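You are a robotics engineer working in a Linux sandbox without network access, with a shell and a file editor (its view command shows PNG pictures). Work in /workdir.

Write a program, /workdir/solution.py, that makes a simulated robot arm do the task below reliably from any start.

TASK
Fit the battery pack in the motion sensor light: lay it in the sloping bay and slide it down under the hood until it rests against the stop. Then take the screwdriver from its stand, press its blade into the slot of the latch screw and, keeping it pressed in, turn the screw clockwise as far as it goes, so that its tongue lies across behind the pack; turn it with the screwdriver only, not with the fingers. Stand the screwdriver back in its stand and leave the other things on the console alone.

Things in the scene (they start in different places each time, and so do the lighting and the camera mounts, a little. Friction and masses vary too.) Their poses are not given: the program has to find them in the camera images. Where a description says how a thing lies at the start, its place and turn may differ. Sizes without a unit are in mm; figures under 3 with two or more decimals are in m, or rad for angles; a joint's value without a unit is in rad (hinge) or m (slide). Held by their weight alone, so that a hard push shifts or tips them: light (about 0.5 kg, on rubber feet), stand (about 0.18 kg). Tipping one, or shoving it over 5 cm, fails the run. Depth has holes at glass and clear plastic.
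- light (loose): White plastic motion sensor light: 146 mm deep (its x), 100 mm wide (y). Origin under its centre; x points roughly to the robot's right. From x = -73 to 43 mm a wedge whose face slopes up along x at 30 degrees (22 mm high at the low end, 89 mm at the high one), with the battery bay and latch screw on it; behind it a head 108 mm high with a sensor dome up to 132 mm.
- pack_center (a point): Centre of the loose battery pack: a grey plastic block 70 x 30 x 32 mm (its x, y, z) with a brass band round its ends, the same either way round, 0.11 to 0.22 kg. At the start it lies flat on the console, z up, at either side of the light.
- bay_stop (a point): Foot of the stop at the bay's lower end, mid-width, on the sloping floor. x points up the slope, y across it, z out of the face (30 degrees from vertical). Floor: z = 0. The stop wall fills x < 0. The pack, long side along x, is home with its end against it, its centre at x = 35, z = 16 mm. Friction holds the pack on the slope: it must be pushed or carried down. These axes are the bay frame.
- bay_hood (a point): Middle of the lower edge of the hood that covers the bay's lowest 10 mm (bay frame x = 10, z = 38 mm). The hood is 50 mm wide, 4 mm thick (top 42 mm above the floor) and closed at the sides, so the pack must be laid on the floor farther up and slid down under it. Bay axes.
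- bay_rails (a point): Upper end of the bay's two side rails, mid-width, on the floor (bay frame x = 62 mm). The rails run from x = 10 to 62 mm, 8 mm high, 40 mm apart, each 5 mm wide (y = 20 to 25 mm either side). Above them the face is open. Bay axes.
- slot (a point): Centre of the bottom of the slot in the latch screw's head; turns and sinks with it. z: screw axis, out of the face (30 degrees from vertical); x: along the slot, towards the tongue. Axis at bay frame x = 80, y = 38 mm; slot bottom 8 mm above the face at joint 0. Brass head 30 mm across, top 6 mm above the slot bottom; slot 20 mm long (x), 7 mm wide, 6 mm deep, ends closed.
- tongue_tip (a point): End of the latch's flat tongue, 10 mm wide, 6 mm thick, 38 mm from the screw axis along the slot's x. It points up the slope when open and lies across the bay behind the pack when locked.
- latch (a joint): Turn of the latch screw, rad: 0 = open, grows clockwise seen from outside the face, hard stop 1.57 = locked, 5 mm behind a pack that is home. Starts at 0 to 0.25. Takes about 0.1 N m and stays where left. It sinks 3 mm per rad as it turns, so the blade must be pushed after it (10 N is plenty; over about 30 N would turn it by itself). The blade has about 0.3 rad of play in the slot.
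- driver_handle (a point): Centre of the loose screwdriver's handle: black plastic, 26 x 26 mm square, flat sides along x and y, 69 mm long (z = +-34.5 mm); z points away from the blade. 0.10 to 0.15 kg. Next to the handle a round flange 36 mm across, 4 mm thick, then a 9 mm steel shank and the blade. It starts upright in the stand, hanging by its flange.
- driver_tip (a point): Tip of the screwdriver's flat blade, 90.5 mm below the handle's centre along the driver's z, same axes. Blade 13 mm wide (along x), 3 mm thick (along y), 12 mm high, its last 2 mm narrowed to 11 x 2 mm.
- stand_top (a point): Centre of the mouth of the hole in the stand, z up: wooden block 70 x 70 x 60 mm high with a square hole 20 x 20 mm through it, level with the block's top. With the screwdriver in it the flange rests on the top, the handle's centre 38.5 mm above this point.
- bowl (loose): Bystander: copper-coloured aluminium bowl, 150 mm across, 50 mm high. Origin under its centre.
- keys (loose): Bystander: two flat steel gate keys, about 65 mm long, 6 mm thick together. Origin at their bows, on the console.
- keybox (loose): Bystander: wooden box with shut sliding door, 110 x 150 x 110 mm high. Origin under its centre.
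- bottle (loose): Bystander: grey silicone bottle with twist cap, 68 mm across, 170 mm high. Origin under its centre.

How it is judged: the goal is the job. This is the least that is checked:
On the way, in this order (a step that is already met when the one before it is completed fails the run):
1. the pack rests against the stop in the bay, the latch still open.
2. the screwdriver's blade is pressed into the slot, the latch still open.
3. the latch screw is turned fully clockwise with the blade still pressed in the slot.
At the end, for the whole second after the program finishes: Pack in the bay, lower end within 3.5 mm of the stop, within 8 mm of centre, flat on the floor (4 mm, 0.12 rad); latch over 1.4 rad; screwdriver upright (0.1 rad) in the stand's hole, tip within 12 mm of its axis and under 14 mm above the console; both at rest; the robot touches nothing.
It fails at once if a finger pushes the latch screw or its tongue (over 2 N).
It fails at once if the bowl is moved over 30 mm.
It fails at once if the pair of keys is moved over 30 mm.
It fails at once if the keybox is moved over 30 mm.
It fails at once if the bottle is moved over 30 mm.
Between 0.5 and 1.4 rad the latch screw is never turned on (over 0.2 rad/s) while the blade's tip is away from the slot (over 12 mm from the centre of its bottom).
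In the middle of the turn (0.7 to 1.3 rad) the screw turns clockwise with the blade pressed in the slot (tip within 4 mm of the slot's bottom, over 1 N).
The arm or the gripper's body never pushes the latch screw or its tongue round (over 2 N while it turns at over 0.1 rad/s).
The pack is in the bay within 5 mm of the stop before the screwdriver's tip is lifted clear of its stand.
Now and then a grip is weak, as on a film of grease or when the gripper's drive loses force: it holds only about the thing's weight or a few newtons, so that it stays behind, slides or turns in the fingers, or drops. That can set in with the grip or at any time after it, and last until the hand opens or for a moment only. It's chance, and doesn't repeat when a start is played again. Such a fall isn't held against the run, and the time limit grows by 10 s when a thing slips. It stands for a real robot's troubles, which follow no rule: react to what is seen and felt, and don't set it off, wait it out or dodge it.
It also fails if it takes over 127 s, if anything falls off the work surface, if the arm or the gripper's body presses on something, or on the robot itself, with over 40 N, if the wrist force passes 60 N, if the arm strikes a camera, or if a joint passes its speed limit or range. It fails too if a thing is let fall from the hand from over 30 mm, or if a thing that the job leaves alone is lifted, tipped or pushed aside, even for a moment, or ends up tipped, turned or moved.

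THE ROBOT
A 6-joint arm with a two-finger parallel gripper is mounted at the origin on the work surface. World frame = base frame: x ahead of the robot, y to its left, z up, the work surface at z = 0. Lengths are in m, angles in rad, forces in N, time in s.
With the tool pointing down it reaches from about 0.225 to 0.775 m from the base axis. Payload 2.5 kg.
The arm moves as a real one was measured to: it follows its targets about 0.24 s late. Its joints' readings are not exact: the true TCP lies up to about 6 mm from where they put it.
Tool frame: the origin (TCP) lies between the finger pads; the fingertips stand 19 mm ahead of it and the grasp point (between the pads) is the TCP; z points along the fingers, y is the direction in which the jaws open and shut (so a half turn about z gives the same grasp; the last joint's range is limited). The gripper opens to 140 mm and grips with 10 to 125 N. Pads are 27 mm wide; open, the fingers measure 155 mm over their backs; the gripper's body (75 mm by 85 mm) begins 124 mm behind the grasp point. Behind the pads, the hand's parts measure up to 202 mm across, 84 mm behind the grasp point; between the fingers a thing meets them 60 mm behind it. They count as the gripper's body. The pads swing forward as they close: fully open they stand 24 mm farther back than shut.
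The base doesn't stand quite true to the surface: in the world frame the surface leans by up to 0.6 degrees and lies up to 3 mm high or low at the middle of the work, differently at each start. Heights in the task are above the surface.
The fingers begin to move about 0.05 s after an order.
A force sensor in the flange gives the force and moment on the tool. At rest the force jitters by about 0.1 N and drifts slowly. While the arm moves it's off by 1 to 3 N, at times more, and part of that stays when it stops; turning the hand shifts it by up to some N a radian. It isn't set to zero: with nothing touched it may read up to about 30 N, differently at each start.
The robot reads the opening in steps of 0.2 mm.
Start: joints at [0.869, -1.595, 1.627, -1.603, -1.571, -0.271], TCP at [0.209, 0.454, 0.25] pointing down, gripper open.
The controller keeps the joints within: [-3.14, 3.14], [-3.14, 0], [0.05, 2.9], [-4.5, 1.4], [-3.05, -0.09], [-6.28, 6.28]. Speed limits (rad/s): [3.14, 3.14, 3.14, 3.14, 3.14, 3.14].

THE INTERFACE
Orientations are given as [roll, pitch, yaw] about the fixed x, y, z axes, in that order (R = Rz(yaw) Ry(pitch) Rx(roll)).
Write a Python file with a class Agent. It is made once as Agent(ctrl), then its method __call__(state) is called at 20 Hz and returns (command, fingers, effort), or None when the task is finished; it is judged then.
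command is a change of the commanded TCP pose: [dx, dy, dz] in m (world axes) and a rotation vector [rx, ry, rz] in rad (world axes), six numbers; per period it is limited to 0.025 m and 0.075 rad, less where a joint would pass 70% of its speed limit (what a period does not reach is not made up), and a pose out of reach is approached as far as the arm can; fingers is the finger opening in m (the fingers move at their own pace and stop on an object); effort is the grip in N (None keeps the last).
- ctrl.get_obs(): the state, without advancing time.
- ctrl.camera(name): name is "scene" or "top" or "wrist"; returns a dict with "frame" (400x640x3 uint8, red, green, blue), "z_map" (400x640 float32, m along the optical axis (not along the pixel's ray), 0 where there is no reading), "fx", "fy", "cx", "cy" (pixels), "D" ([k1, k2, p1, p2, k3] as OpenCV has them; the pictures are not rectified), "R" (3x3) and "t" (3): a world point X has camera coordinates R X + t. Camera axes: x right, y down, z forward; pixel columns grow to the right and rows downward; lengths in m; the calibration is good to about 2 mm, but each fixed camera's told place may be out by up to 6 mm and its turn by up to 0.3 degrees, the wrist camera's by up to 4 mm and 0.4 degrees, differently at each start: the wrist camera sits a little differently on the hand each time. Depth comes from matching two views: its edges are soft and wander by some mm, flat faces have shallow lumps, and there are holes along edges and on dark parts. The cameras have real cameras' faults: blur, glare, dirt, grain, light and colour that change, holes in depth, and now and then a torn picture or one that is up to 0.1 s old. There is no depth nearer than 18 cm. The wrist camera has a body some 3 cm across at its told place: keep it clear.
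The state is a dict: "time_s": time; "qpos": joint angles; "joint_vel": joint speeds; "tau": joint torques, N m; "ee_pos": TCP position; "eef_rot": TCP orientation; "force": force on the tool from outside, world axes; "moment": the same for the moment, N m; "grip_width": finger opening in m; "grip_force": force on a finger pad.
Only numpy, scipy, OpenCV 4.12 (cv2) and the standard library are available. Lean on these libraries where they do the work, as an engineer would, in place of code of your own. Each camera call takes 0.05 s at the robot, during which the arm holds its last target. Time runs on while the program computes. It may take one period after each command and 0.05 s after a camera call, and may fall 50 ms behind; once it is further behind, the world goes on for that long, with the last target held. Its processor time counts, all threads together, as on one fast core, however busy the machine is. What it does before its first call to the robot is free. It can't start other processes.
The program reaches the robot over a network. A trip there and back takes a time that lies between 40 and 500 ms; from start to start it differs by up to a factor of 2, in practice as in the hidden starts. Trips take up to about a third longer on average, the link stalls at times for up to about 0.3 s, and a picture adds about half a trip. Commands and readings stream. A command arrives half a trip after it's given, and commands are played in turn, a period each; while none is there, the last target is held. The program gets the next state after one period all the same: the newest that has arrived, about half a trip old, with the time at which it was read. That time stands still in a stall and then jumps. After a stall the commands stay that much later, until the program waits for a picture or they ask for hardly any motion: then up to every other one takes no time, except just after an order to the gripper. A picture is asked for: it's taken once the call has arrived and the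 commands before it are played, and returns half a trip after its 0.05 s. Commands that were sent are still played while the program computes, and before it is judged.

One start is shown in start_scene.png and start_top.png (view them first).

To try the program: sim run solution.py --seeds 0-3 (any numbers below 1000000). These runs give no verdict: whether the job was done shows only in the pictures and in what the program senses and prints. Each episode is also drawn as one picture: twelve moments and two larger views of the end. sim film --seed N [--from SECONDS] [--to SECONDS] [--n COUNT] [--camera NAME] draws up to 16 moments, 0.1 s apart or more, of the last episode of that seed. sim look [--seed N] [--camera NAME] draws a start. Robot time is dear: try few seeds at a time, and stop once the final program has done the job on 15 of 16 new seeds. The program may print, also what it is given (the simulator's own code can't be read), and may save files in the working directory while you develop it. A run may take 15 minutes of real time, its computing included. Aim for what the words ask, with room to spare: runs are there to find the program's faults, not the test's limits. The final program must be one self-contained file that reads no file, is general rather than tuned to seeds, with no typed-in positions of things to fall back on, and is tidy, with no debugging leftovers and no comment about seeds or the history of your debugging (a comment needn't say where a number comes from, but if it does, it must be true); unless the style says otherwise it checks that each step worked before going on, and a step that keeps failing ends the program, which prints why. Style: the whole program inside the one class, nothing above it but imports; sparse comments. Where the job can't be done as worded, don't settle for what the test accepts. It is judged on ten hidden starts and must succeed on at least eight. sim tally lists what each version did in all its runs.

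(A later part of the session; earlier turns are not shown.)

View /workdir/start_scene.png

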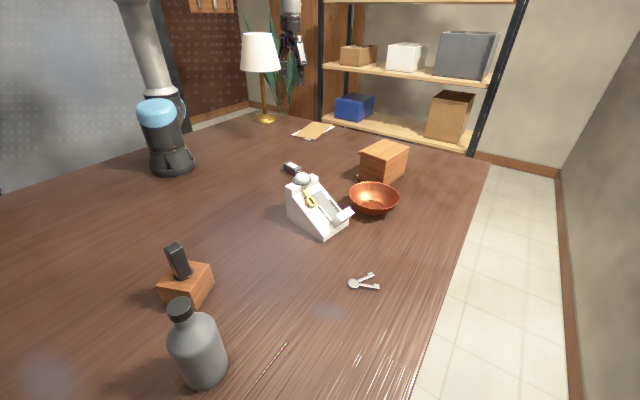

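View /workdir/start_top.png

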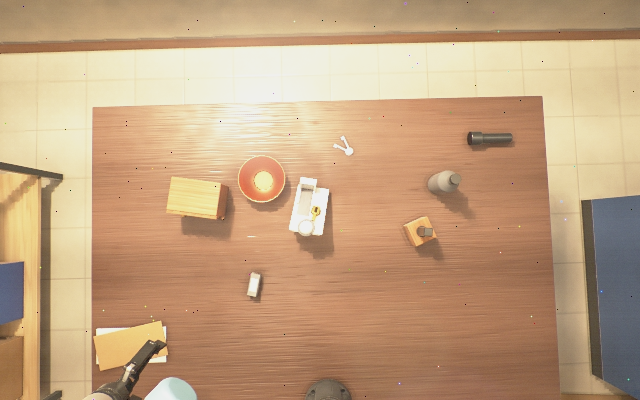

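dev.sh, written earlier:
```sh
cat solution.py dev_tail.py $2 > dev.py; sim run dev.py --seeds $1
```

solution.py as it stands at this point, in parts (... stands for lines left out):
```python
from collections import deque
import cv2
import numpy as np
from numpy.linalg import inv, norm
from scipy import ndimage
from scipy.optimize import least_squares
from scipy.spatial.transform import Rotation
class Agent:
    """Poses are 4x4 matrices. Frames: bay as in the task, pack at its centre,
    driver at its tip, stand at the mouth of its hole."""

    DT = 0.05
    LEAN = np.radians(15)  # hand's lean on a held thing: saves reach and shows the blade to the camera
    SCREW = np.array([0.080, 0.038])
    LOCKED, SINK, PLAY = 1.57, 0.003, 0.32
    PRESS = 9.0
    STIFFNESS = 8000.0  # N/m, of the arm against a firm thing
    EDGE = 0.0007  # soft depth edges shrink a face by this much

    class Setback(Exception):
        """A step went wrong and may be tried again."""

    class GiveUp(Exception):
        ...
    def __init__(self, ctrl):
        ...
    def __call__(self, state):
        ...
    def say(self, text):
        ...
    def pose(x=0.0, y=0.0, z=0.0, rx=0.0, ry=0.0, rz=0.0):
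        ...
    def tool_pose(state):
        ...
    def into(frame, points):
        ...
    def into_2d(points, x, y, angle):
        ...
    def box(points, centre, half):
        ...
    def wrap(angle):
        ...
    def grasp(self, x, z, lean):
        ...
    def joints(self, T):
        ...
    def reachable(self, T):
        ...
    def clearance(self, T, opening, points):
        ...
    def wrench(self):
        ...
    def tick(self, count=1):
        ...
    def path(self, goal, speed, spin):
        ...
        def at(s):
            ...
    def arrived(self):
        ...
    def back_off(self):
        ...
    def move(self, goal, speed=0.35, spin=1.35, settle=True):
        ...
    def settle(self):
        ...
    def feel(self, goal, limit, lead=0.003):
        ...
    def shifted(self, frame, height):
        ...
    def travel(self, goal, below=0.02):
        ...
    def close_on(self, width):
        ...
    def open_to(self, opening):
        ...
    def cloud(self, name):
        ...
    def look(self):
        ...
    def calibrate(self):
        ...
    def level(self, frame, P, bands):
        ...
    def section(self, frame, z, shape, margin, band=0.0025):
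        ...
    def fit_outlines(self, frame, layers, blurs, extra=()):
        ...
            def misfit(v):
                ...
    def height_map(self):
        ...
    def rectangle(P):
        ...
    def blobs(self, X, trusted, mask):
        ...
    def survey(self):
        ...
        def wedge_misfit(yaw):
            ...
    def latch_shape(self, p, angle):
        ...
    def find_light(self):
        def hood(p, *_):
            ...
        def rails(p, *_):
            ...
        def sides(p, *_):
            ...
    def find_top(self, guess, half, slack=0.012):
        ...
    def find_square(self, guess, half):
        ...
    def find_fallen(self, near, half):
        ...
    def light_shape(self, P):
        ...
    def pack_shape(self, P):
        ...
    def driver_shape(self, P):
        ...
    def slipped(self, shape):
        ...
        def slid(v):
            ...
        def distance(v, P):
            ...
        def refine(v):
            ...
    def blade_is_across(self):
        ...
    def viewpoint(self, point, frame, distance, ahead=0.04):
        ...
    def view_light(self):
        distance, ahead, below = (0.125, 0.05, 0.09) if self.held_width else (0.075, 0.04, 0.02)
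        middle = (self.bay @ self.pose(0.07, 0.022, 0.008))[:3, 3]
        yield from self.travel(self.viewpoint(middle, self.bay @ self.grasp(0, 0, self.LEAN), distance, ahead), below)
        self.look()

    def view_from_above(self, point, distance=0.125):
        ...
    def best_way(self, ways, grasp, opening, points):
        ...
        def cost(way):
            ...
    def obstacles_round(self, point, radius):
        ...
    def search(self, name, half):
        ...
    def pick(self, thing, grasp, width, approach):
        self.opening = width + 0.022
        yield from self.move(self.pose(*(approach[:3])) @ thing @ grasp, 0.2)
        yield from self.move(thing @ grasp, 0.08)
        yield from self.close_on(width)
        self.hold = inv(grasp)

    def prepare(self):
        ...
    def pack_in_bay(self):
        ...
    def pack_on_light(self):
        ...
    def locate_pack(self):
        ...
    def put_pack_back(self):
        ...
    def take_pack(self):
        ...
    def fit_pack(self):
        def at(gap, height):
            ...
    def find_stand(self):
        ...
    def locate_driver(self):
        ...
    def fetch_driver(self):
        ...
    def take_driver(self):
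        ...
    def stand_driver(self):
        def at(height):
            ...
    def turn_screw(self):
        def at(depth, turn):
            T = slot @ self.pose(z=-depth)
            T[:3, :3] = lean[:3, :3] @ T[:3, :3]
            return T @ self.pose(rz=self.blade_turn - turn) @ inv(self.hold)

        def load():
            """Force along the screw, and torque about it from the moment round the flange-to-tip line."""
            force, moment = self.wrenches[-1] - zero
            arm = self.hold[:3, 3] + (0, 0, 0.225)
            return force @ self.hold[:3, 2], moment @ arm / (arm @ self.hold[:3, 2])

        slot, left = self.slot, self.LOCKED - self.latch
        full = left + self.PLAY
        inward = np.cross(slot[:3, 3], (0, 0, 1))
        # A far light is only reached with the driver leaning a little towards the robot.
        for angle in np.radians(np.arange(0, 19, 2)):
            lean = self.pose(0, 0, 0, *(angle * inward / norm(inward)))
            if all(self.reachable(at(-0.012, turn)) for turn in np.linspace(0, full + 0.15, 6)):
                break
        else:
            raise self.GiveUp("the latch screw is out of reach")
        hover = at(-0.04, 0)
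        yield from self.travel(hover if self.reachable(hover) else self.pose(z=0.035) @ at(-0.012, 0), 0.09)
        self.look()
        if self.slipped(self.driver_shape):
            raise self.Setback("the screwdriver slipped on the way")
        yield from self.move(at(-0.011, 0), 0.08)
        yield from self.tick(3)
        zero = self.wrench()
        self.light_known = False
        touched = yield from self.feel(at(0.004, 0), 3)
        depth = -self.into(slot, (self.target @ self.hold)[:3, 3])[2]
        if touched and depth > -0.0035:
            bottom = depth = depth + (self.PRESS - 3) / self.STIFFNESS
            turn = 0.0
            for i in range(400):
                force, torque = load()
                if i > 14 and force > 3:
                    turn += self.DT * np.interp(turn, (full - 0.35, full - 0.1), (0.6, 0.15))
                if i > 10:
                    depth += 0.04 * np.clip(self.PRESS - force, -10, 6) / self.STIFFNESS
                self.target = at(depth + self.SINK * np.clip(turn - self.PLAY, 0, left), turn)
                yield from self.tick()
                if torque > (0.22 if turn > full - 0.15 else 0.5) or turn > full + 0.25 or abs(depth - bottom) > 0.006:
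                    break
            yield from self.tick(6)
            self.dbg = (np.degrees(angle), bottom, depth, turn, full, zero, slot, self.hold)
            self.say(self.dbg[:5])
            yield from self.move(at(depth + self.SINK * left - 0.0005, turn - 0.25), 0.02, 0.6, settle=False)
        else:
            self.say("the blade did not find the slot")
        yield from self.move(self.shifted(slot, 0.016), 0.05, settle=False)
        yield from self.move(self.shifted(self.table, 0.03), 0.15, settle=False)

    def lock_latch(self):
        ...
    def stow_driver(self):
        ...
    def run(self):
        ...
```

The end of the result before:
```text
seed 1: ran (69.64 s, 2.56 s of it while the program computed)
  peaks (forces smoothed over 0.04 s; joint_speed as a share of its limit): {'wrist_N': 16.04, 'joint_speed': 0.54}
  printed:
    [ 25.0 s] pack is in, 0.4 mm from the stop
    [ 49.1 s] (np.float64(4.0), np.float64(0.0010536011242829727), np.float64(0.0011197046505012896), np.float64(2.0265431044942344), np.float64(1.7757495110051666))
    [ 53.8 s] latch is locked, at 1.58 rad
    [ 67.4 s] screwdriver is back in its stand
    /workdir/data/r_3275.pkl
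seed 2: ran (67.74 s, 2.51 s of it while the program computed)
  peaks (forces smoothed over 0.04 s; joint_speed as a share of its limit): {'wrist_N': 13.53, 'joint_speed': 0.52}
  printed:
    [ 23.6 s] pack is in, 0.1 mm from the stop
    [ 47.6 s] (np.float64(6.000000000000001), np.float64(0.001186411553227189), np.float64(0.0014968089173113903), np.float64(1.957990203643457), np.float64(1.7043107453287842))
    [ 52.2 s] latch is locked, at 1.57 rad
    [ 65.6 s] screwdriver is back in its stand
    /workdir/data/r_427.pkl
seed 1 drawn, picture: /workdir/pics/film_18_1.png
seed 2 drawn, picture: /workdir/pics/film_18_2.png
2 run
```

```bash
cd /workdir; cat > lt.py <<'E'
import pickle,sys,numpy as np
from solution import Agent as A
np.set_printoptions(precision=2,suppress=True,linewidth=200)
pics,log,notes=pickle.load(open('data/r_%s.pkl'%sys.argv[1],'rb'))
t0,t1=map(float,sys.argv[2:4]);k=int(sys.argv[4]) if len(sys.argv)>4 else 1
w=[p for p in pics if p[0]=='wrist']
n=[n for p,n in zip(w,notes) if p[1]['time_s']>t1][0];S,H=n['slot'],n['hold'];f0=None
for st,T,w in log[::k]:
    if t0<=st['time_s']<=t1:
        M=A.tool_pose(st);f=st['force']@M[:3,:3];m=st['moment']@M[:3,:3]
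        if f0 is None:f0=f;m0=m
        a=np.linalg.inv(S)@T@H;b=np.linalg.inv(S)@M@H;arm=H[:3,3]+[0,0,.225];m=m-m0;f=f-f0
        lat=np.cross(m,arm)/(arm@arm);d=H[:3,2];lat=lat-d*(lat@arm)/(d@arm)*0
        print('%.2f cmd %.2f %.2f'%(st['time_s'],a[2,3]*1e3,-np.arctan2(a[1,0],a[0,0])),b[:3,3]*1e3,'%.2f'%-np.arctan2(b[1,0],b[0,0]),'F',f@H[:3,:3],'Fm',lat@H[:3,:3],'tq %.3f'%(m@arm/(arm@d)),'w %.1f g %.1f'%(st['grip_width']*1e3,st['grip_force']))
E
python3 lt.py 3275 40.5 50.5 2; python3 lt.py 427 39 49 3
```

View /workdir/pics/film_18_1.png

```text
40.51 cmd 7.04 0.01 [-0.01 -0.04 10.11] 0.01 F [0. 0. 0.] Fm [0. 0. 0.] tq -0.000 w 25.5 g 48.8
40.65 cmd 6.38 0.01 [-0.02 -0.04  9.32] 0.01 F [0.01 0.24 0.77] Fm [ 0.06 -0.02 -0.01] tq -0.011 w 25.5 g 48.8
40.73 cmd 5.72 0.01 [-0.02 -0.05  8.79] 0.01 F [-0.22  0.75  0.04] Fm [ 0.01 -0.01 -0.  ] tq -0.004 w 25.5 g 48.8
40.85 cmd 5.06 0.01 [-0.01 -0.05  8.07] 0.01 F [-0.23  0.03 -0.03] Fm [ 0.02 -0.01 -0.  ] tq -0.005 w 25.5 g 48.8
40.94 cmd 4.40 0.01 [-0.01 -0.05  7.61] 0.01 F [-0.29  0.43  0.8 ] Fm [ 0.03 -0.01 -0.01] tq 0.003 w 25.5 g 48.8
41.05 cmd 4.07 0.01 [-0.01 -0.05  7.14] 0.01 F [-0.44  0.2   0.63] Fm [ 0.03 -0.01 -0.  ] tq -0.001 w 25.5 g 48.8
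41.15 cmd 3.41 0.01 [-0.02 -0.05  6.65] 0.01 F [-0.29  0.69  0.72] Fm [ 0.02  0.01 -0.  ] tq 0.003 w 25.5 g 48.8
41.25 cmd 2.75 0.01 [-0.02 -0.05  6.07] 0.01 F [-0.18  0.24  0.93] Fm [ 0.04  0.01 -0.01] tq 0.001 w 25.5 g 48.8
41.33 cmd 2.42 0.01 [-0.02 -0.05  5.55] 0.01 F [0.15 0.2  0.76] Fm [ 0.01  0.01 -0.  ] tq 0.000 w 25.5 g 48.8
41.44 cmd 1.76 0.01 [-0.02 -0.05  4.86] 0.01 F [0.61 0.48 0.81] Fm [ 0.05 -0.02 -0.01] tq 0.006 w 25.5 g 48.8
41.53 cmd 1.10 0.01 [-0.02 -0.05  4.27] 0.01 F [ 0.54 -0.31  0.54] Fm [ 0.05 -0.04 -0.01] tq -0.006 w 25.5 g 48.8
41.64 cmd 0.44 0.01 [-0.01 -0.05  3.59] 0.01 F [0.3  0.1  0.04] Fm [ 0.04 -0.01 -0.01] tq 0.007 w 25.5 g 48.8
41.75 cmd -0.22 0.01 [-0.01 -0.05  3.01] 0.01 F [0.81 0.87 0.84] Fm [ 0.06 -0.   -0.01] tq 0.012 w 25.5 g 48.8
41.84 cmd -0.55 0.01 [-0.01 -0.05  2.53] 0.01 F [0.31 1.01 0.07] Fm [ 0.07  0.   -0.01] tq 0.015 w 25.5 g 48.8
41.92 cmd -1.21 0.01 [-0.01 -0.04  2.09] 0.01 F [0.62 0.15 0.41] Fm [ 0.04 -0.02 -0.01] tq 0.010 w 25.5 g 48.8
42.03 cmd -1.54 0.01 [-0.02 -0.05  1.38] 0.01 F [-0.42 -0.14  0.47] Fm [ 0.02 -0.   -0.  ] tq -0.004 w 25.5 g 48.8
42.14 cmd -2.20 0.01 [-0.01 -0.05  0.69] 0.01 F [0.54 0.57 0.54] Fm [ 0.03  0.01 -0.  ] tq 0.005 w 25.5 g 48.8
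42.25 cmd -2.86 0.01 [-0.01 -0.05  0.08] 0.01 F [0.37 0.66 0.05] Fm [ 0.05  0.01 -0.01] tq 0.011 w 25.5 g 48.8
42.31 cmd -3.19 0.01 [-0.04 -0.04 -0.18] 0.01 F [-0.07  0.86  2.17] Fm [-0.19 -0.08  0.04] tq 0.007 w 25.5 g 48.8
42.43 cmd -0.88 0.01 [-0.14  0.01 -0.44] 0.01 F [0.43 0.39 4.79] Fm [-0.64 -0.2   0.12] tq 0.002 w 25.5 g 49.0
42.53 cmd -0.30 0.01 [-0.22  0.04 -0.63] 0.01 F [0.13 0.02 6.59] Fm [-1.08 -0.32  0.2 ] tq -0.001 w 25.5 g 49.2
42.65 cmd -1.05 0.01 [-0.34  0.1  -0.86] 0.01 F [ 0.84  0.12 10.  ] Fm [-1.75 -0.43  0.33] tq -0.008 w 25.5 g 49.5
42.73 cmd -1.05 0.01 [-0.41  0.12 -1.  ] 0.01 F [ 1.07 -0.22 12.46] Fm [-1.86 -0.64  0.35] tq 0.001 w 25.5 g 49.8
42.84 cmd -1.05 0.01 [-0.38  0.09 -0.97] 0.01 F [ 1.17  0.16 10.67] Fm [-1.7  -0.58  0.32] tq 0.002 w 25.5 g 49.9
42.95 cmd -1.05 0.01 [-0.29 -0.   -0.65] 0.01 F [ 0.58 -0.18  5.9 ] Fm [-1.25 -0.5   0.23] tq 0.005 w 25.5 g 49.6
43.05 cmd -1.05 0.01 [-0.26 -0.01 -0.55] 0.01 F [0.58 0.35 4.75] Fm [-1.19 -0.42  0.22] tq 0.002 w 25.5 g 49.5
43.14 cmd -1.08 0.01 [-0.27  0.   -0.52] 0.01 F [0.24 0.03 4.82] Fm [-1.42 -0.34  0.26] tq 0.005 w 25.5 g 49.4
43.24 cmd -1.12 0.01 [-0.25  0.   -0.51] 0.01 F [0.28 0.24 4.67] Fm [-1.46 -0.35  0.27] tq -0.000 w 25.5 g 49.4
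43.35 cmd -1.17 0.04 [-0.25  0.   -0.51] 0.01 F [0.31 0.05 4.5 ] Fm [-1.49 -0.37  0.28] tq -0.006 w 25.5 g 49.4
43.45 cmd -1.22 0.10 [-0.25  0.   -0.52] 0.01 F [-0.04 -0.06  4.17] Fm [-1.52 -0.37  0.28] tq -0.003 w 25.5 g 49.4
43.52 cmd -1.26 0.16 [-0.25  0.   -0.52] 0.01 F [-0.    0.12  4.8 ] Fm [-1.51 -0.39  0.28] tq -0.003 w 25.5 g 49.4
43.64 cmd -1.31 0.22 [-0.25  0.   -0.52] 0.01 F [ 0.1  -0.08  4.72] Fm [-1.52 -0.36  0.28] tq 0.002 w 25.5 g 49.4
43.74 cmd -1.36 0.28 [-0.25  0.02 -0.54] 0.01 F [ 0.45 -0.09  4.53] Fm [-1.54 -0.53  0.29] tq 0.004 w 25.5 g 49.4
43.84 cmd -1.42 0.34 [-0.26  0.09 -0.55] 0.03 F [-0.61 -0.31  5.85] Fm [-1.68 -0.27  0.31] tq -0.004 w 25.5 g 49.4
43.94 cmd -1.63 0.40 [-0.25  0.16 -0.55] 0.07 F [0.77 0.93 6.11] Fm [-1.88  0.02  0.35] tq 0.016 w 25.5 g 49.3
44.05 cmd -1.84 0.46 [-0.24  0.17 -0.57] 0.12 F [-0.05  0.22  6.35] Fm [-2.03 -0.07  0.38] tq -0.000 w 25.5 g 49.3
44.14 cmd -2.04 0.52 [-0.23  0.17 -0.56] 0.17 F [-0.36  0.36  6.55] Fm [-2.05 -0.27  0.38] tq 0.009 w 25.5 g 49.4
44.25 cmd -2.25 0.58 [-0.23  0.15 -0.58] 0.24 F [-0.1  -0.03  5.99] Fm [-2.13 -0.73  0.4 ] tq 0.018 w 25.5 g 49.3
44.35 cmd -2.46 0.64 [-0.26  0.05 -0.59] 0.29 F [ 1.04 -0.62  7.26] Fm [-2.04 -1.84  0.38] tq 0.040 w 25.5 g 49.5
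44.41 cmd -2.65 0.70 [-0.27 -0.04 -0.63] 0.33 F [ 0.74 -0.51  7.68] Fm [-1.91 -2.48  0.36] tq 0.046 w 25.5 g 49.5
44.55 cmd -2.84 0.76 [-0.37 -0.17 -0.7 ] 0.41 F [-0.21 -1.17  9.51] Fm [-1.95 -3.58  0.36] tq 0.073 w 25.5 g 49.7
44.64 cmd -3.01 0.82 [-0.41 -0.16 -0.75] 0.47 F [ 0.74 -1.94 10.46] Fm [-2.01 -3.92  0.37] tq 0.117 w 25.5 g 49.8
44.73 cmd -3.18 0.88 [-0.43 -0.16 -0.83] 0.52 F [ 1.19 -1.5  10.89] Fm [-1.87 -4.1   0.35] tq 0.132 w 25.5 g 49.8
44.84 cmd -3.34 0.94 [-0.43 -0.15 -1.  ] 0.59 F [ 0.99 -1.18 11.34] Fm [-1.58 -4.16  0.29] tq 0.152 w 25.5 g 49.8
44.94 cmd -3.49 1.00 [-0.43 -0.13 -1.18] 0.65 F [ 1.55 -1.44 12.08] Fm [-1.31 -4.25  0.24] tq 0.132 w 25.5 g 49.8
45.04 cmd -3.66 1.06 [-0.42 -0.12 -1.35] 0.71 F [ 2.3  -1.9  11.39] Fm [-0.99 -4.23  0.18] tq 0.146 w 25.5 g 49.8
45.15 cmd -3.81 1.12 [-0.41 -0.11 -1.54] 0.77 F [ 2.66 -0.32 12.09] Fm [-0.68 -4.19  0.13] tq 0.164 w 25.5 g 49.8
45.24 cmd -3.97 1.18 [-0.41 -0.11 -1.69] 0.83 F [ 3.73 -0.6  11.78] Fm [-0.4  -4.29  0.07] tq 0.166 w 25.5 g 49.8
45.35 cmd -4.11 1.24 [-0.41 -0.11 -1.88] 0.89 F [ 2.64 -0.95 12.54] Fm [-0.09 -4.36  0.02] tq 0.153 w 25.5 g 49.9
45.44 cmd -4.27 1.30 [-0.4  -0.11 -2.03] 0.95 F [ 3.52 -0.42 11.91] Fm [ 0.14 -4.26 -0.03] tq 0.160 w 25.5 g 49.9
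45.55 cmd -4.42 1.36 [-0.4  -0.1  -2.22] 1.01 F [ 2.87 -0.36 12.3 ] Fm [ 0.46 -4.26 -0.09] tq 0.169 w 25.5 g 49.9
45.62 cmd -4.57 1.42 [-0.4  -0.1  -2.32] 1.05 F [ 3.31  0.09 11.63] Fm [ 0.6  -4.17 -0.11] tq 0.177 w 25.5 g 49.9
45.75 cmd -4.73 1.48 [-0.39 -0.09 -2.56] 1.13 F [ 3.05  0.34 11.9 ] Fm [ 1.01 -4.08 -0.19] tq 0.171 w 25.5 g 49.9
45.85 cmd -4.86 1.53 [-0.38 -0.08 -2.73] 1.19 F [ 4.47  0.84 11.2 ] Fm [ 1.3  -4.01 -0.24] tq 0.191 w 25.5 g 49.9
45.93 cmd -4.96 1.57 [-0.38 -0.08 -2.88] 1.24 F [ 5.17  0.09 12.02] Fm [ 1.54 -3.87 -0.29] tq 0.178 w 25.5 g 49.9
46.04 cmd -5.04 1.60 [-0.37 -0.07 -3.07] 1.31 F [ 3.64  0.46 11.53] Fm [ 1.76 -3.72 -0.33] tq 0.183 w 25.5 g 49.9
46.15 cmd -5.11 1.63 [-0.37 -0.07 -3.25] 1.37 F [ 4.21  0.49 11.01] Fm [ 2.   -3.57 -0.37] tq 0.186 w 25.5 g 49.9
46.25 cmd -5.16 1.66 [-0.36 -0.06 -3.43] 1.43 F [ 4.42  1.57 11.68] Fm [ 2.26 -3.35 -0.42] tq 0.184 w 25.5 g 49.9
46.35 cmd -5.20 1.68 [-0.35 -0.05 -3.61] 1.48 F [ 3.25  0.66 11.7 ] Fm [ 2.43 -3.12 -0.45] tq 0.171 w 25.5 g 49.9
46.43 cmd -5.23 1.69 [-0.34 -0.04 -3.72] 1.52 F [ 5.04  1.93 10.97] Fm [ 2.65 -2.94 -0.49] tq 0.184 w 25.5 g 49.9
46.55 cmd -5.25 1.71 [-0.33 -0.02 -3.87] 1.57 F [ 3.72  1.6  11.09] Fm [ 2.74 -2.95 -0.51] tq 0.174 w 25.5 g 49.9
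46.62 cmd -5.28 1.72 [-0.32 -0.02 -3.95] 1.60 F [ 3.81  2.35 10.89] Fm [ 2.84 -2.82 -0.53] tq 0.193 w 25.5 g 49.9
46.73 cmd -5.31 1.74 [-0.3  -0.02 -4.05] 1.63 F [ 4.27  1.55 11.07] Fm [ 3.06 -2.82 -0.57] tq 0.181 w 25.5 g 49.9
46.84 cmd -5.34 1.75 [-0.28 -0.02 -4.12] 1.65 F [ 4.6   1.39 10.81] Fm [ 3.15 -2.73 -0.59] tq 0.176 w 25.5 g 49.9
46.93 cmd -5.36 1.77 [-0.27 -0.02 -4.18] 1.67 F [ 4.98  2.21 11.08] Fm [ 3.24 -2.74 -0.6 ] tq 0.190 w 25.5 g 49.8
47.04 cmd -5.40 1.78 [-0.26 -0.01 -4.24] 1.69 F [4.66 2.1  9.96] Fm [ 3.3  -2.86 -0.61] tq 0.179 w 25.5 g 49.8
47.14 cmd -5.40 1.80 [-0.26 -0.   -4.28] 1.71 F [5.01 1.9  9.96] Fm [ 3.37 -2.8  -0.63] tq 0.182 w 25.5 g 49.8
47.24 cmd -5.40 1.81 [-0.24 -0.01 -4.32] 1.72 F [4.6  1.99 9.87] Fm [ 3.41 -2.72 -0.63] tq 0.182 w 25.5 g 49.8
47.33 cmd -5.39 1.83 [-0.24 -0.01 -4.37] 1.74 F [4.37 2.57 9.95] Fm [ 3.42 -2.68 -0.64] tq 0.193 w 25.5 g 49.8
47.43 cmd -5.38 1.84 [-0.23  0.   -4.41] 1.75 F [ 3.6   2.51 10.38] Fm [ 3.47 -2.64 -0.65] tq 0.191 w 25.5 g 49.8
47.55 cmd -5.37 1.86 [-0.21  0.03 -4.46] 1.77 F [ 3.72  2.07 10.25] Fm [ 3.43 -2.58 -0.64] tq 0.180 w 25.5 g 49.8
47.65 cmd -5.36 1.87 [-0.21  0.03 -4.5 ] 1.78 F [4.12 1.9  9.82] Fm [ 3.38 -2.62 -0.63] tq 0.180 w 25.5 g 49.8
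47.74 cmd -5.36 1.89 [-0.21  0.01 -4.53] 1.80 F [4.75 2.02 9.91] Fm [ 3.53 -2.59 -0.66] tq 0.187 w 25.5 g 49.7
47.83 cmd -5.35 1.90 [-0.2  -0.01 -4.57] 1.81 F [4.   2.15 9.54] Fm [ 3.65 -2.54 -0.68] tq 0.188 w 25.5 g 49.7
47.95 cmd -5.35 1.92 [-0.2  -0.02 -4.61] 1.83 F [4.97 1.91 9.09] Fm [ 3.84 -2.56 -0.71] tq 0.182 w 25.5 g 49.7
48.05 cmd -5.35 1.93 [-0.19 -0.02 -4.64] 1.84 F [4.   2.12 9.63] Fm [ 3.96 -2.52 -0.74] tq 0.191 w 25.5 g 49.7
48.15 cmd -5.35 1.95 [-0.19 -0.03 -4.66] 1.86 F [3.89 1.92 8.6 ] Fm [ 3.99 -2.51 -0.74] tq 0.181 w 25.5 g 49.6
48.25 cmd -5.37 1.96 [-0.18 -0.03 -4.7 ] 1.87 F [4.13 2.39 7.93] Fm [ 4.07 -2.5  -0.76] tq 0.183 w 25.5 g 49.6
48.35 cmd -5.38 1.98 [-0.17 -0.04 -4.73] 1.89 F [4.04 2.2  7.47] Fm [ 4.16 -2.39 -0.77] tq 0.192 w 25.5 g 49.6
48.43 cmd -5.40 1.99 [-0.17 -0.04 -4.74] 1.90 F [4.46 2.44 7.  ] Fm [ 4.22 -2.37 -0.79] tq 0.185 w 25.5 g 49.6
48.53 cmd -5.42 2.01 [-0.16 -0.04 -4.78] 1.92 F [3.86 2.23 7.17] Fm [ 4.25 -2.33 -0.79] tq 0.189 w 25.5 g 49.5
48.63 cmd -5.45 2.02 [-0.15 -0.04 -4.82] 1.93 F [4.04 3.83 5.8 ] Fm [ 4.33 -2.25 -0.81] tq 0.204 w 25.5 g 49.5
48.74 cmd -5.49 2.04 [-0.14 -0.04 -4.85] 1.95 F [4.31 2.57 5.74] Fm [ 4.38 -2.19 -0.82] tq 0.197 w 25.5 g 49.5
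48.85 cmd -5.49 2.04 [-0.13 -0.06 -4.89] 1.96 F [3.71 2.77 6.69] Fm [ 4.47 -2.15 -0.83] tq 0.186 w 25.5 g 49.4
48.95 cmd -5.49 2.04 [-0.13 -0.06 -4.93] 1.98 F [3.2  3.18 6.35] Fm [ 4.55 -2.1  -0.85] tq 0.188 w 25.5 g 49.4
49.02 cmd -5.49 2.04 [-0.12 -0.07 -4.96] 1.99 F [2.87 2.23 6.5 ] Fm [ 4.58 -2.03 -0.85] tq 0.181 w 25.5 g 49.4
49.14 cmd -5.45 2.02 [-0.12 -0.06 -5.01] 2.01 F [3.32 2.91 6.55] Fm [ 4.57 -1.95 -0.85] tq 0.192 w 25.5 g 49.4
49.25 cmd -5.36 1.98 [-0.13 -0.06 -5.02] 2.02 F [4.23 3.58 6.64] Fm [ 4.57 -1.7  -0.85] tq 0.221 w 25.5 g 49.4
49.34 cmd -5.24 1.92 [-0.12 -0.04 -5.02] 2.03 F [4.07 2.75 5.76] Fm [ 4.46 -1.74 -0.83] tq 0.201 w 25.5 g 49.4
49.45 cmd -5.12 1.86 [-0.12 -0.04 -5.03] 2.03 F [3.57 2.6  5.97] Fm [ 4.42 -1.77 -0.82] tq 0.200 w 25.5 g 49.4
49.52 cmd -5.03 1.81 [-0.15 -0.   -5.01] 2.03 F [3.36 2.27 6.05] Fm [ 4.3  -2.06 -0.8 ] tq 0.197 w 25.5 g 49.4
49.64 cmd -4.99 1.79 [-0.18 -0.09 -5.03] 2.02 F [2.98 3.35 6.13] Fm [ 4.4  -1.71 -0.82] tq 0.192 w 25.5 g 49.4
49.75 cmd -4.99 1.79 [-0.22 -0.09 -4.99] 1.99 F [2.38 2.32 5.71] Fm [ 4.11 -1.84 -0.76] tq 0.157 w 25.5 g 49.3
49.85 cmd -3.49 1.79 [-0.26 -0.07 -4.93] 1.94 F [2.78 2.35 4.44] Fm [ 3.75 -2.29 -0.7 ] tq 0.142 w 25.5 g 49.2
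49.95 cmd 0.01 1.79 [-0.26 -0.06 -4.86] 1.89 F [2.86 2.63 3.16] Fm [ 3.75 -2.67 -0.7 ] tq 0.136 w 25.5 g 49.1
50.05 cmd 5.01 1.79 [-0.22 -0.08 -4.81] 1.85 F [2.8  2.53 2.77] Fm [ 3.97 -3.06 -0.74] tq 0.119 w 25.5 g 49.0
50.14 cmd 8.91 1.79 [-0.17 -0.08 -4.78] 1.82 F [3.11 2.34 3.23] Fm [ 4.15 -3.3  -0.77] tq 0.122 w 25.5 g 49.0
50.25 cmd 10.81 1.79 [-0.13 -0.08 -4.59] 1.80 F [3.56 1.48 1.17] Fm [ 4.54 -3.48 -0.84] tq 0.108 w 25.5 g 48.9
50.33 cmd 11.01 1.79 [-0.03 -0.14 -4.  ] 1.79 F [ 3.52  2.58 -0.26] Fm [ 4.71 -3.21 -0.88] tq 0.109 w 25.5 g 48.9
50.44 cmd 14.93 1.79 [-0.03 -0.09 -1.47] 1.79 F [ 2.77  3.3  -0.3 ] Fm [ 4.48 -2.75 -0.83] tq 0.113 w 25.5 g 48.8
39.08 cmd 7.37 -0.02 [-0.01  0.02 10.41] -0.02 F [0. 0. 0.] Fm [0. 0. 0.] tq -0.000 w 25.5 g 48.7
39.23 cmd 6.38 -0.02 [-0.    0.01  9.64] -0.02 F [-0.25  0.28  0.59] Fm [-0.02 -0.04  0.  ] tq -0.010 w 25.5 g 48.7
39.38 cmd 5.72 -0.02 [-0.    0.02  8.72] -0.02 F [-0.71  1.03  0.89] Fm [-0.   -0.07  0.  ] tq -0.019 w 25.5 g 48.7
39.53 cmd 4.73 -0.02 [-0.    0.01  7.75] -0.02 F [-1.03  0.35 -0.24] Fm [-0.   -0.01  0.  ] tq -0.021 w 25.5 g 48.7
39.68 cmd 3.74 -0.02 [0.   0.02 6.84] -0.02 F [-0.55  0.8   0.09] Fm [-0.01 -0.04  0.  ] tq -0.019 w 25.5 g 48.7
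39.82 cmd 3.08 -0.02 [-0.    0.01  6.13] -0.02 F [ 0.14 -0.11  0.1 ] Fm [-0.02 -0.04  0.  ] tq -0.005 w 25.5 g 48.7
39.98 cmd 2.09 -0.02 [-0.    0.01  5.14] -0.02 F [-0.15  0.44 -0.06] Fm [-0.02 -0.04  0.  ] tq -0.011 w 25.5 g 48.7
40.12 cmd 1.10 -0.02 [-0.    0.02  4.18] -0.02 F [-0.26  0.6  -0.08] Fm [-0.01 -0.02  0.  ] tq -0.008 w 25.5 g 48.7
40.27 cmd 0.11 -0.02 [-0.    0.01  3.33] -0.02 F [-0.36  0.89  0.51] Fm [ 0.01 -0.05 -0.  ] tq -0.016 w 25.5 g 48.7
40.38 cmd -0.55 -0.02 [-0.    0.02  2.72] -0.02 F [-0.83  0.04  0.17] Fm [ 0.02 -0.02 -0.  ] tq -0.017 w 25.5 g 48.7
40.58 cmd -1.54 -0.02 [-0.    0.02  1.52] -0.02 F [ 0.11  0.39 -0.07] Fm [-0.03 -0.01  0.01] tq -0.008 w 25.5 g 48.7
40.73 cmd -2.53 -0.02 [0.   0.02 0.56] -0.02 F [ 0.04  0.45 -0.42] Fm [ 0.01 -0.03 -0.  ] tq -0.010 w 25.5 g 48.7
40.87 cmd -3.19 -0.02 [-0.03  0.01 -0.16] -0.02 F [ 0.12 -0.24  0.98] Fm [-0.22  0.    0.04] tq -0.003 w 25.5 g 48.7
41.02 cmd -1.05 -0.02 [-0.2  -0.03 -0.6 ] -0.02 F [ 0.16 -0.33  5.23] Fm [-0.72  0.07  0.14] tq -0.010 w 25.5 g 49.1
41.16 cmd -1.19 -0.02 [-0.37 -0.07 -0.91] -0.02 F [ 0.54  0.21 10.41] Fm [-1.3   0.07  0.25] tq -0.020 w 25.5 g 49.5
41.32 cmd -1.19 -0.02 [-0.59 -0.14 -1.17] -0.02 F [ 0.58 -0.02 13.39] Fm [-2.46 -0.29  0.46] tq -0.010 w 25.5 g 49.9
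41.48 cmd -1.19 -0.02 [-0.45 -0.06 -0.77] -0.02 F [-1.04 -0.25  6.58] Fm [-1.9  -0.32  0.36] tq -0.018 w 25.5 g 49.5
41.62 cmd -1.19 -0.02 [-0.38 -0.05 -0.61] -0.02 F [-1.35 -0.15  5.13] Fm [-1.96 -0.28  0.37] tq -0.019 w 25.5 g 49.4
41.77 cmd -1.23 -0.02 [-0.37 -0.05 -0.58] -0.02 F [-1.15  0.39  4.52] Fm [-2.2  -0.34  0.41] tq -0.016 w 25.5 g 49.3
41.91 cmd -1.30 0.01 [-0.36 -0.05 -0.58] -0.02 F [-1.29  0.26  4.89] Fm [-2.23 -0.37  0.42] tq -0.010 w 25.5 g 49.3
42.08 cmd -1.37 0.10 [-0.36 -0.05 -0.58] -0.02 F [-1.62  0.13  4.74] Fm [-2.29 -0.38  0.43] tq -0.013 w 25.5 g 49.3
42.23 cmd -1.43 0.19 [-0.36 -0.05 -0.6 ] -0.02 F [-1.34  0.38  4.81] Fm [-2.27 -0.38  0.43] tq -0.013 w 25.5 g 49.3
42.38 cmd -1.48 0.28 [-0.33 -0.01 -0.64] 0.00 F [-1.47 -0.16  5.76] Fm [-2.05 -0.48  0.39] tq -0.012 w 25.5 g 49.3
42.51 cmd -1.74 0.37 [-0.31  0.02 -0.67] 0.05 F [-0.47 -0.03  6.4 ] Fm [-2.04 -0.32  0.39] tq 0.004 w 25.5 g 49.3
42.68 cmd -2.06 0.46 [-0.3 -0.  -0.7] 0.15 F [-1.13 -0.1   6.07] Fm [-2.06 -0.67  0.39] tq 0.005 w 25.5 g 49.3
42.83 cmd -2.37 0.55 [-0.31 -0.04 -0.72] 0.23 F [-0.85 -0.84  6.9 ] Fm [-2.06 -1.11  0.39] tq 0.013 w 25.5 g 49.3
42.98 cmd -2.67 0.64 [-0.35 -0.08 -0.8 ] 0.32 F [-1.53 -1.52  7.63] Fm [-2.16 -1.77  0.41] tq 0.014 w 25.5 g 49.4
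43.12 cmd -2.94 0.73 [-0.43 -0.18 -0.88] 0.41 F [-0.74 -1.42  9.83] Fm [-2.32 -2.64  0.44] tq 0.049 w 25.5 g 49.5
43.27 cmd -3.20 0.82 [-0.52 -0.2  -0.97] 0.50 F [-0.61 -2.08 10.65] Fm [-2.49 -3.07  0.47] tq 0.108 w 25.5 g 49.7
43.42 cmd -3.45 0.91 [-0.53 -0.2  -1.22] 0.59 F [-0.3  -4.57 10.  ] Fm [-2.28 -3.23  0.43] tq 0.116 w 25.5 g 49.7
43.56 cmd -3.69 1.00 [-0.55 -0.2  -1.45] 0.67 F [-0.49 -3.21 10.91] Fm [-2.02 -3.48  0.38] tq 0.127 w 25.5 g 49.7
43.73 cmd -3.93 1.09 [-0.56 -0.2  -1.75] 0.77 F [-0.01 -3.39 11.81] Fm [-1.65 -3.79  0.31] tq 0.129 w 25.5 g 49.8
43.80 cmd -4.17 1.18 [-0.55 -0.2  -1.89] 0.81 F [-0.13 -3.85 11.03] Fm [-1.48 -3.88  0.28] tq 0.126 w 25.5 g 49.8
44.02 cmd -4.41 1.27 [-0.56 -0.19 -2.29] 0.95 F [-0.97 -3.91 11.56] Fm [-0.97 -4.13  0.18] tq 0.135 w 25.5 g 49.8
44.18 cmd -4.64 1.36 [-0.59 -0.16 -2.55] 1.02 F [-0.43 -4.27 11.31] Fm [-0.55 -4.1   0.1 ] tq 0.137 w 25.5 g 49.8
44.33 cmd -4.85 1.43 [-0.55 -0.15 -2.69] 1.08 F [ 0.54 -4.28 10.18] Fm [-0.34 -4.74  0.06] tq 0.138 w 25.5 g 49.7
44.48 cmd -5.01 1.49 [-0.55 -0.16 -2.94] 1.16 F [ 0.47 -3.5  10.78] Fm [-0.02 -4.68  0.  ] tq 0.138 w 25.5 g 49.7
44.60 cmd -5.12 1.53 [-0.57 -0.14 -3.14] 1.22 F [ 1.15 -4.86  9.91] Fm [ 0.31 -4.57 -0.06] tq 0.154 w 25.5 g 49.7
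44.77 cmd -5.20 1.56 [-0.57 -0.14 -3.45] 1.32 F [ 0.47 -4.73 11.12] Fm [ 0.49 -4.56 -0.09] tq 0.143 w 25.5 g 49.7
44.91 cmd -5.26 1.59 [-0.57 -0.11 -3.7 ] 1.39 F [-0.29 -5.19 10.3 ] Fm [ 0.86 -4.49 -0.16] tq 0.140 w 25.5 g 49.7
45.05 cmd -5.31 1.61 [-0.56 -0.08 -3.9 ] 1.45 F [ 1.43 -4.48 10.33] Fm [ 1.17 -4.57 -0.22] tq 0.153 w 25.5 g 49.7
45.22 cmd -5.36 1.63 [-0.55 -0.04 -4.09] 1.51 F [ 0.91 -4.51 10.2 ] Fm [ 1.48 -4.64 -0.28] tq 0.147 w 25.5 g 49.7
45.38 cmd -5.42 1.66 [-0.53 -0.02 -4.22] 1.55 F [ 1.57 -5.16  9.61] Fm [ 1.68 -4.69 -0.32] tq 0.162 w 25.5 g 49.7
45.49 cmd -5.48 1.68 [-0.52 -0.02 -4.28] 1.57 F [ 1.37 -5.54  9.42] Fm [ 1.78 -4.74 -0.34] tq 0.148 w 25.5 g 49.7
45.68 cmd -5.47 1.70 [-0.52  0.   -4.39] 1.60 F [ 1.2  -6.05  9.78] Fm [ 1.96 -4.83 -0.37] tq 0.155 w 25.5 g 49.7
45.83 cmd -5.47 1.72 [-0.51  0.   -4.46] 1.63 F [ 1.83 -5.18  9.41] Fm [ 2.04 -4.82 -0.38] tq 0.165 w 25.5 g 49.7
45.98 cmd -5.47 1.75 [-0.5   0.01 -4.52] 1.65 F [ 1.54 -5.83  9.44] Fm [ 2.13 -4.79 -0.4 ] tq 0.155 w 25.5 g 49.7
46.12 cmd -5.46 1.77 [-0.49  0.02 -4.59] 1.67 F [ 1.45 -5.55  8.94] Fm [ 2.26 -4.76 -0.43] tq 0.155 w 25.5 g 49.7
46.27 cmd -5.47 1.79 [-0.48  0.02 -4.64] 1.69 F [ 1.87 -5.92  8.54] Fm [ 2.34 -4.78 -0.44] tq 0.164 w 25.5 g 49.6
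46.42 cmd -5.48 1.81 [-0.48  0.02 -4.69] 1.72 F [ 2.45 -5.3   8.8 ] Fm [ 2.52 -4.85 -0.48] tq 0.165 w 25.5 g 49.6
46.58 cmd -5.49 1.84 [-0.47  0.03 -4.73] 1.74 F [ 1.36 -5.61  6.93] Fm [ 2.71 -4.76 -0.51] tq 0.164 w 25.5 g 49.6
46.72 cmd -5.53 1.86 [-0.47  0.03 -4.77] 1.76 F [ 1.47 -5.58  7.06] Fm [ 2.9  -4.76 -0.55] tq 0.156 w 25.5 g 49.5
46.88 cmd -5.55 1.88 [-0.46  0.03 -4.83] 1.78 F [ 2.17 -6.15  7.48] Fm [ 3.06 -4.82 -0.58] tq 0.163 w 25.5 g 49.5
47.02 cmd -5.58 1.90 [-0.45  0.03 -4.87] 1.81 F [ 2.28 -6.1   6.78] Fm [ 3.21 -4.78 -0.61] tq 0.157 w 25.5 g 49.4
47.18 cmd -5.63 1.93 [-0.44  0.04 -4.93] 1.83 F [ 2.01 -6.1   4.89] Fm [ 3.35 -4.71 -0.63] tq 0.150 w 25.5 g 49.4
47.31 cmd -5.65 1.93 [-0.44  0.03 -4.98] 1.85 F [ 2.59 -6.05  6.68] Fm [ 3.43 -4.74 -0.65] tq 0.156 w 25.5 g 49.4
47.48 cmd -5.65 1.93 [-0.42  0.03 -5.04] 1.87 F [ 1.97 -5.62  6.35] Fm [ 3.61 -4.68 -0.68] tq 0.158 w 25.5 g 49.4
47.62 cmd -5.61 1.92 [-0.42  0.04 -5.1 ] 1.90 F [ 2.59 -5.87  5.41] Fm [ 3.68 -4.63 -0.69] tq 0.162 w 25.5 g 49.3
47.77 cmd -5.45 1.84 [-0.42  0.05 -5.16] 1.92 F [ 2.18 -5.43  5.71] Fm [ 3.76 -4.47 -0.71] tq 0.154 w 25.5 g 49.3
47.93 cmd -5.28 1.75 [-0.42  0.05 -5.19] 1.93 F [ 3.14 -4.87  5.76] Fm [ 3.76 -4.34 -0.71] tq 0.179 w 25.5 g 49.3
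48.08 cmd -5.17 1.69 [-0.44  0.02 -5.23] 1.91 F [ 2.55 -5.63  5.61] Fm [ 3.68 -4.15 -0.69] tq 0.144 w 25.5 g 49.3
48.22 cmd -5.15 1.68 [-0.45 -0.05 -5.15] 1.87 F [ 2.02 -5.38  4.53] Fm [ 3.38 -4.09 -0.64] tq 0.117 w 25.5 g 49.2
48.37 cmd -2.15 1.68 [-0.4  -0.16 -5.04] 1.80 F [ 1.8  -5.25  3.66] Fm [ 3.65 -4.16 -0.69] tq 0.077 w 25.5 g 49.1
48.51 cmd 4.85 1.68 [-0.29 -0.18 -4.96] 1.73 F [ 1.12 -4.92  3.28] Fm [ 3.83 -4.26 -0.72] tq 0.060 w 25.5 g 49.0
48.68 cmd 9.95 1.68 [-0.18 -0.14 -4.7 ] 1.70 F [ 1.72 -5.03  0.21] Fm [ 4.04 -4.15 -0.76] tq 0.064 w 25.5 g 48.9
48.82 cmd 10.85 1.68 [-0.07 -0.04 -2.98] 1.69 F [ 0.88 -4.44 -0.87] Fm [ 3.7  -3.49 -0.7 ] tq 0.059 w 25.5 g 48.8
48.98 cmd 18.68 1.68 [-0.08 -0.04  2.59] 1.69 F [ 0.61 -2.88 -0.97] Fm [ 3.46 -2.88 -0.65] tq 0.057 w 25.5 g 48.8
```

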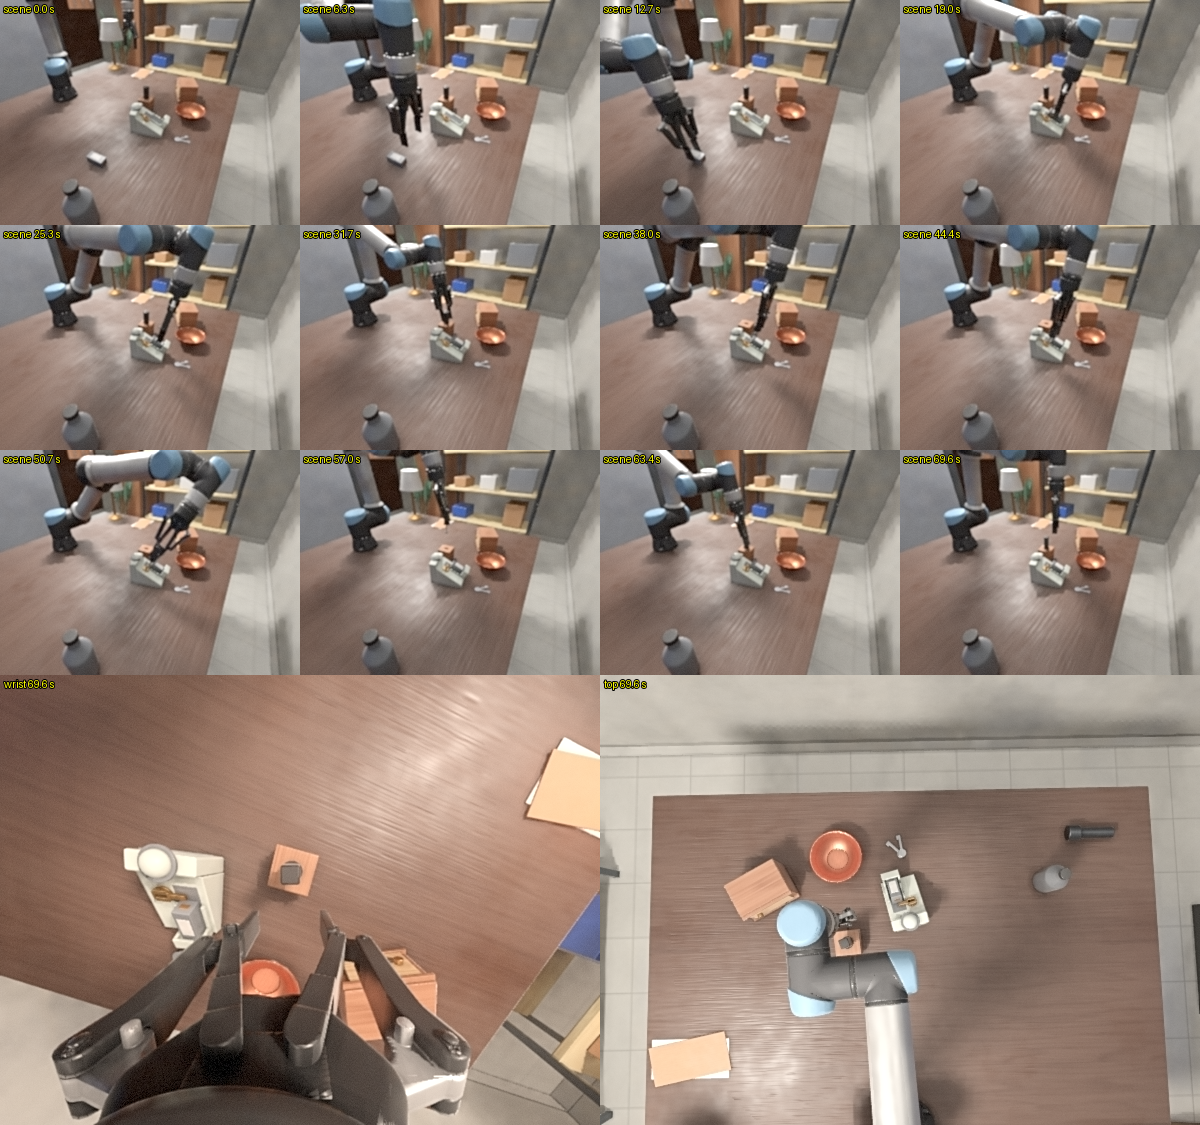

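```bash
cd /workdir; cat > ed.py <<'E'
s=open('solution.py').read()
def rep(a,b):
    global s
    assert s.count(a)==1,(s.count(a),a)
    s=s.replace(a,b)
def between(a,b,new):
    global s
    i=s.index(a); j=s.index(b,i) if b else len(s)
    s=s[:i]+new+s[j:]
def done(): open('solution.py','w').write(s)
E
python3 - <<'E'
from ed import *
rep("    LOCKED, SINK, PLAY = 1.57, 0.003, 0.32\n","    LOCKED, SINK = 1.57, 0.003\n    PLAY = 0.5  # rad the hand turns before the screw follows: the slot's play and the fingers' give\n")
between("            bottom = depth = depth +","            self.dbg","""            bottom = depth = depth + self.PRESS / self.STIFFNESS
            turn, torques = 0.0, deque(maxlen=20)
            for i in range(300):
                force, torque = load()
                torques.append(torque)
                if i > 10 and force > 3:
                    turn += self.DT * np.interp(turn, (full - 0.2, full), (0.7, 0.15))
                if i > 14:
                    depth += 0.04 * np.clip(self.PRESS - force, -10, 6) / self.STIFFNESS
                self.target = at(depth + self.SINK * np.clip(turn - self.PLAY, 0, left), turn)
                yield from self.tick()
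                at_stop = turn > full - 0.25 and torque > np.median(torques) + 0.06
                if at_stop or torque > 0.5 or turn > full + 0.3 or abs(depth - bottom) > 0.006:
                    break
            yield from self.tick(3)
""")
rep("""        yield from self.travel(self.viewpoint(middle, self.bay @ self.grasp(0, 0, self.LEAN), distance, ahead), below)
""","""        view = self.viewpoint(middle, self.bay @ self.grasp(0, 0, self.LEAN), distance, ahead)
        over_bay = self.box(self.into(self.bay, self.target[:3, 3]), (0.05, 0.02, below + 0.095), 0.055) < 0
        yield from self.move(view, 0.2) if over_bay else self.travel(view, below)
""")
rep("yield from self.move(self.pose(*(approach[:3])) @ thing @ grasp, 0.2)\n","yield from self.move(self.pose(*approach) @ thing @ grasp, 0.2, settle=False)\n        yield from self.tick(3)\n")
done()
E
sh dev.sh 3-10
```

```text
seed 3: ran (66.03 s, 2.42 s of it while the program computed)
  peaks (forces smoothed over 0.04 s; joint_speed as a share of its limit): {'wrist_N': 17.83, 'joint_speed': 0.53}
  printed:
    [ 22.9 s] pack is in, 0.2 mm from the stop
    [ 45.6 s] (np.float64(0.0), np.float64(0.001863087532912052), np.float64(0.001943031700317695), np.float64(2.179932240739493), np.float64(1.8934729371768775))
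    [ 50.5 s] latch is locked, at 1.58 rad
    [ 63.9 s] screwdriver is back in its stand
    /workdir/data/r_1712.pkl
seed 4: ran (74.23 s, 2.44 s of it while the program computed)
  peaks (forces smoothed over 0.04 s; joint_speed as a share of its limit): {'wrist_N': 23.35, 'joint_speed': 0.54}
  printed:
    [ 27.5 s] pack is in, 0.4 mm from the stop
    [ 54.9 s] (np.float64(0.0), np.float64(0.002519330818681682), np.float64(0.0020101356705077306), np.float64(2.0054730236990874), np.float64(1.8337297879444172))
    [ 58.0 s] latch is locked, at 1.57 rad
    [ 72.0 s] screwdriver is back in its stand
    /workdir/data/r_1824.pkl
seed 5: ran (106.57 s, 3.99 s of it while the program computed)
  peaks (forces smoothed over 0.04 s; joint_speed as a share of its limit): {'wrist_N': 17.04, 'joint_speed': 0.53}
  printed:
    [ 23.8 s] pack is in, -0.2 mm from the stop
    [ 42.1 s] (np.float64(4.0), np.float64(0.0017621887837562934), np.float64(0.0018677066390088597), np.float64(1.1199999999999999), np.float64(1.9280446599775398))
    [ 54.6 s] (np.float64(2.0), np.float64(0.0018802512469647012), np.float64(0.001980233709409979), np.float64(1.1199999999999999), np.float64(1.3425880347674992))
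    [ 58.6 s] lock_latch: the latch only stands at 1.31 rad
    [ 87.1 s] (np.float64(2.0), np.float64(0.0018437994247062772), np.float64(0.0020398163333487243), np.float64(0.7503408706147089), np.float64(0.7643685702521579))
    [ 91.2 s] latch is locked, at 1.53 rad
    [104.5 s] screwdriver is back in its stand
    /workdir/data/r_1803.pkl
seed 6: ran (90.22 s, 3.0 s of it while the program computed)
  peaks (forces smoothed over 0.04 s; joint_speed as a share of its limit): {'wrist_N': 16.12, 'joint_speed': 0.52}
  printed:
    [ 26.1 s] pack is in, 0.6 mm from the stop
    [ 35.4 s] lock_latch: the screwdriver slipped as it was lifted
    [ 68.5 s] (np.float64(10.0), np.float64(0.0009684676354067402), np.float64(0.0014988812335460099), np.float64(2.320274567209642), np.float64(2.0147055315010105))
    [ 73.6 s] latch is locked, at 1.57 rad
    [ 87.9 s] screwdriver is back in its stand
    /workdir/data/r_559.pkl
seed 7: ran (71.83 s, 2.46 s of it while the program computed)
  peaks (forces smoothed over 0.04 s; joint_speed as a share of its limit): {'wrist_N': 18.56, 'joint_speed': 0.52}
  printed:
    [ 25.3 s] pack is in, 0.1 mm from the stop
    [ 50.0 s] (np.float64(10.0), np.float64(0.0009108416655149286), np.float64(0.0014486894976086353), np.float64(2.1627006671125137), np.float64(1.8620581437990567))
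    [ 54.9 s] latch is locked, at 1.59 rad
    [ 69.5 s] screwdriver is back in its stand
    /workdir/data/r_1097.pkl
seed 8: ran (78.23 s, 2.7 s of it while the program computed)
  peaks (forces smoothed over 0.04 s; joint_speed as a share of its limit): {'wrist_N': 18.96, 'joint_speed': 0.54}
  printed:
    [ 11.5 s] fit_pack: the pack slipped as it was lifted
    [ 34.5 s] pack is in, 0.3 mm from the stop
    [ 58.1 s] (np.float64(0.0), np.float64(0.00211277500754716), np.float64(0.0013810421634084763), np.float64(2.219052411078192), np.float64(1.914407233382006))
    [ 61.9 s] latch is locked, at 1.58 rad
    [ 76.0 s] screwdriver is back in its stand
    /workdir/data/r_1793.pkl
seed 9: ran (115.15 s, 4.08 s of it while the program computed)
  peaks (forces smoothed over 0.04 s; joint_speed as a share of its limit): {'wrist_N': 14.28, 'joint_speed': 0.54}
  printed:
    [ 25.2 s] pack is in, 0.2 mm from the stop
    [ 43.5 s] the blade did not find the slot
    [ 54.3 s] the blade did not find the slot
    [ 57.5 s] lock_latch: the latch only stands at 0.17 rad
    [ 92.8 s] (np.float64(4.0), np.float64(0.0017266796945752338), np.float64(0.002080538187528815), np.float64(2.107949356459837), np.float64(1.897380204990055))
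    [ 97.7 s] latch is locked, at 1.59 rad
    [112.8 s] screwdriver is back in its stand
    /workdir/data/r_2996.pkl
seed 10: ran (71.36 s, 2.56 s of it while the program computed)
  peaks (forces smoothed over 0.04 s; joint_speed as a share of its limit): {'wrist_N': 19.33, 'joint_speed': 0.52}
  printed:
    [ 25.9 s] pack is in, 0.2 mm from the stop
    [ 49.9 s] (np.float64(4.0), np.float64(0.001565058979576772), np.float64(0.0017162344336224022), np.float64(2.1817807243334415), np.float64(1.8765800138852573))
    [ 54.5 s] latch is locked, at 1.58 rad
    [ 69.0 s] screwdriver is back in its stand
    /workdir/data/r_1335.pkl
seed 3 drawn, picture: /workdir/pics/film_26_3.png
seed 4 drawn, picture: /workdir/pics/film_26_4.png
seed 5 drawn, picture: /workdir/pics/film_26_5.png
seed 6 drawn, picture: /workdir/pics/film_26_6.png
seed 7 drawn, picture: /workdir/pics/film_26_7.png
seed 8 drawn, picture: /workdir/pics/film_26_8.png
seed 9 drawn, picture: /workdir/pics/film_26_9.png
seed 10 drawn, picture: /workdir/pics/film_26_10.png
8 run
```

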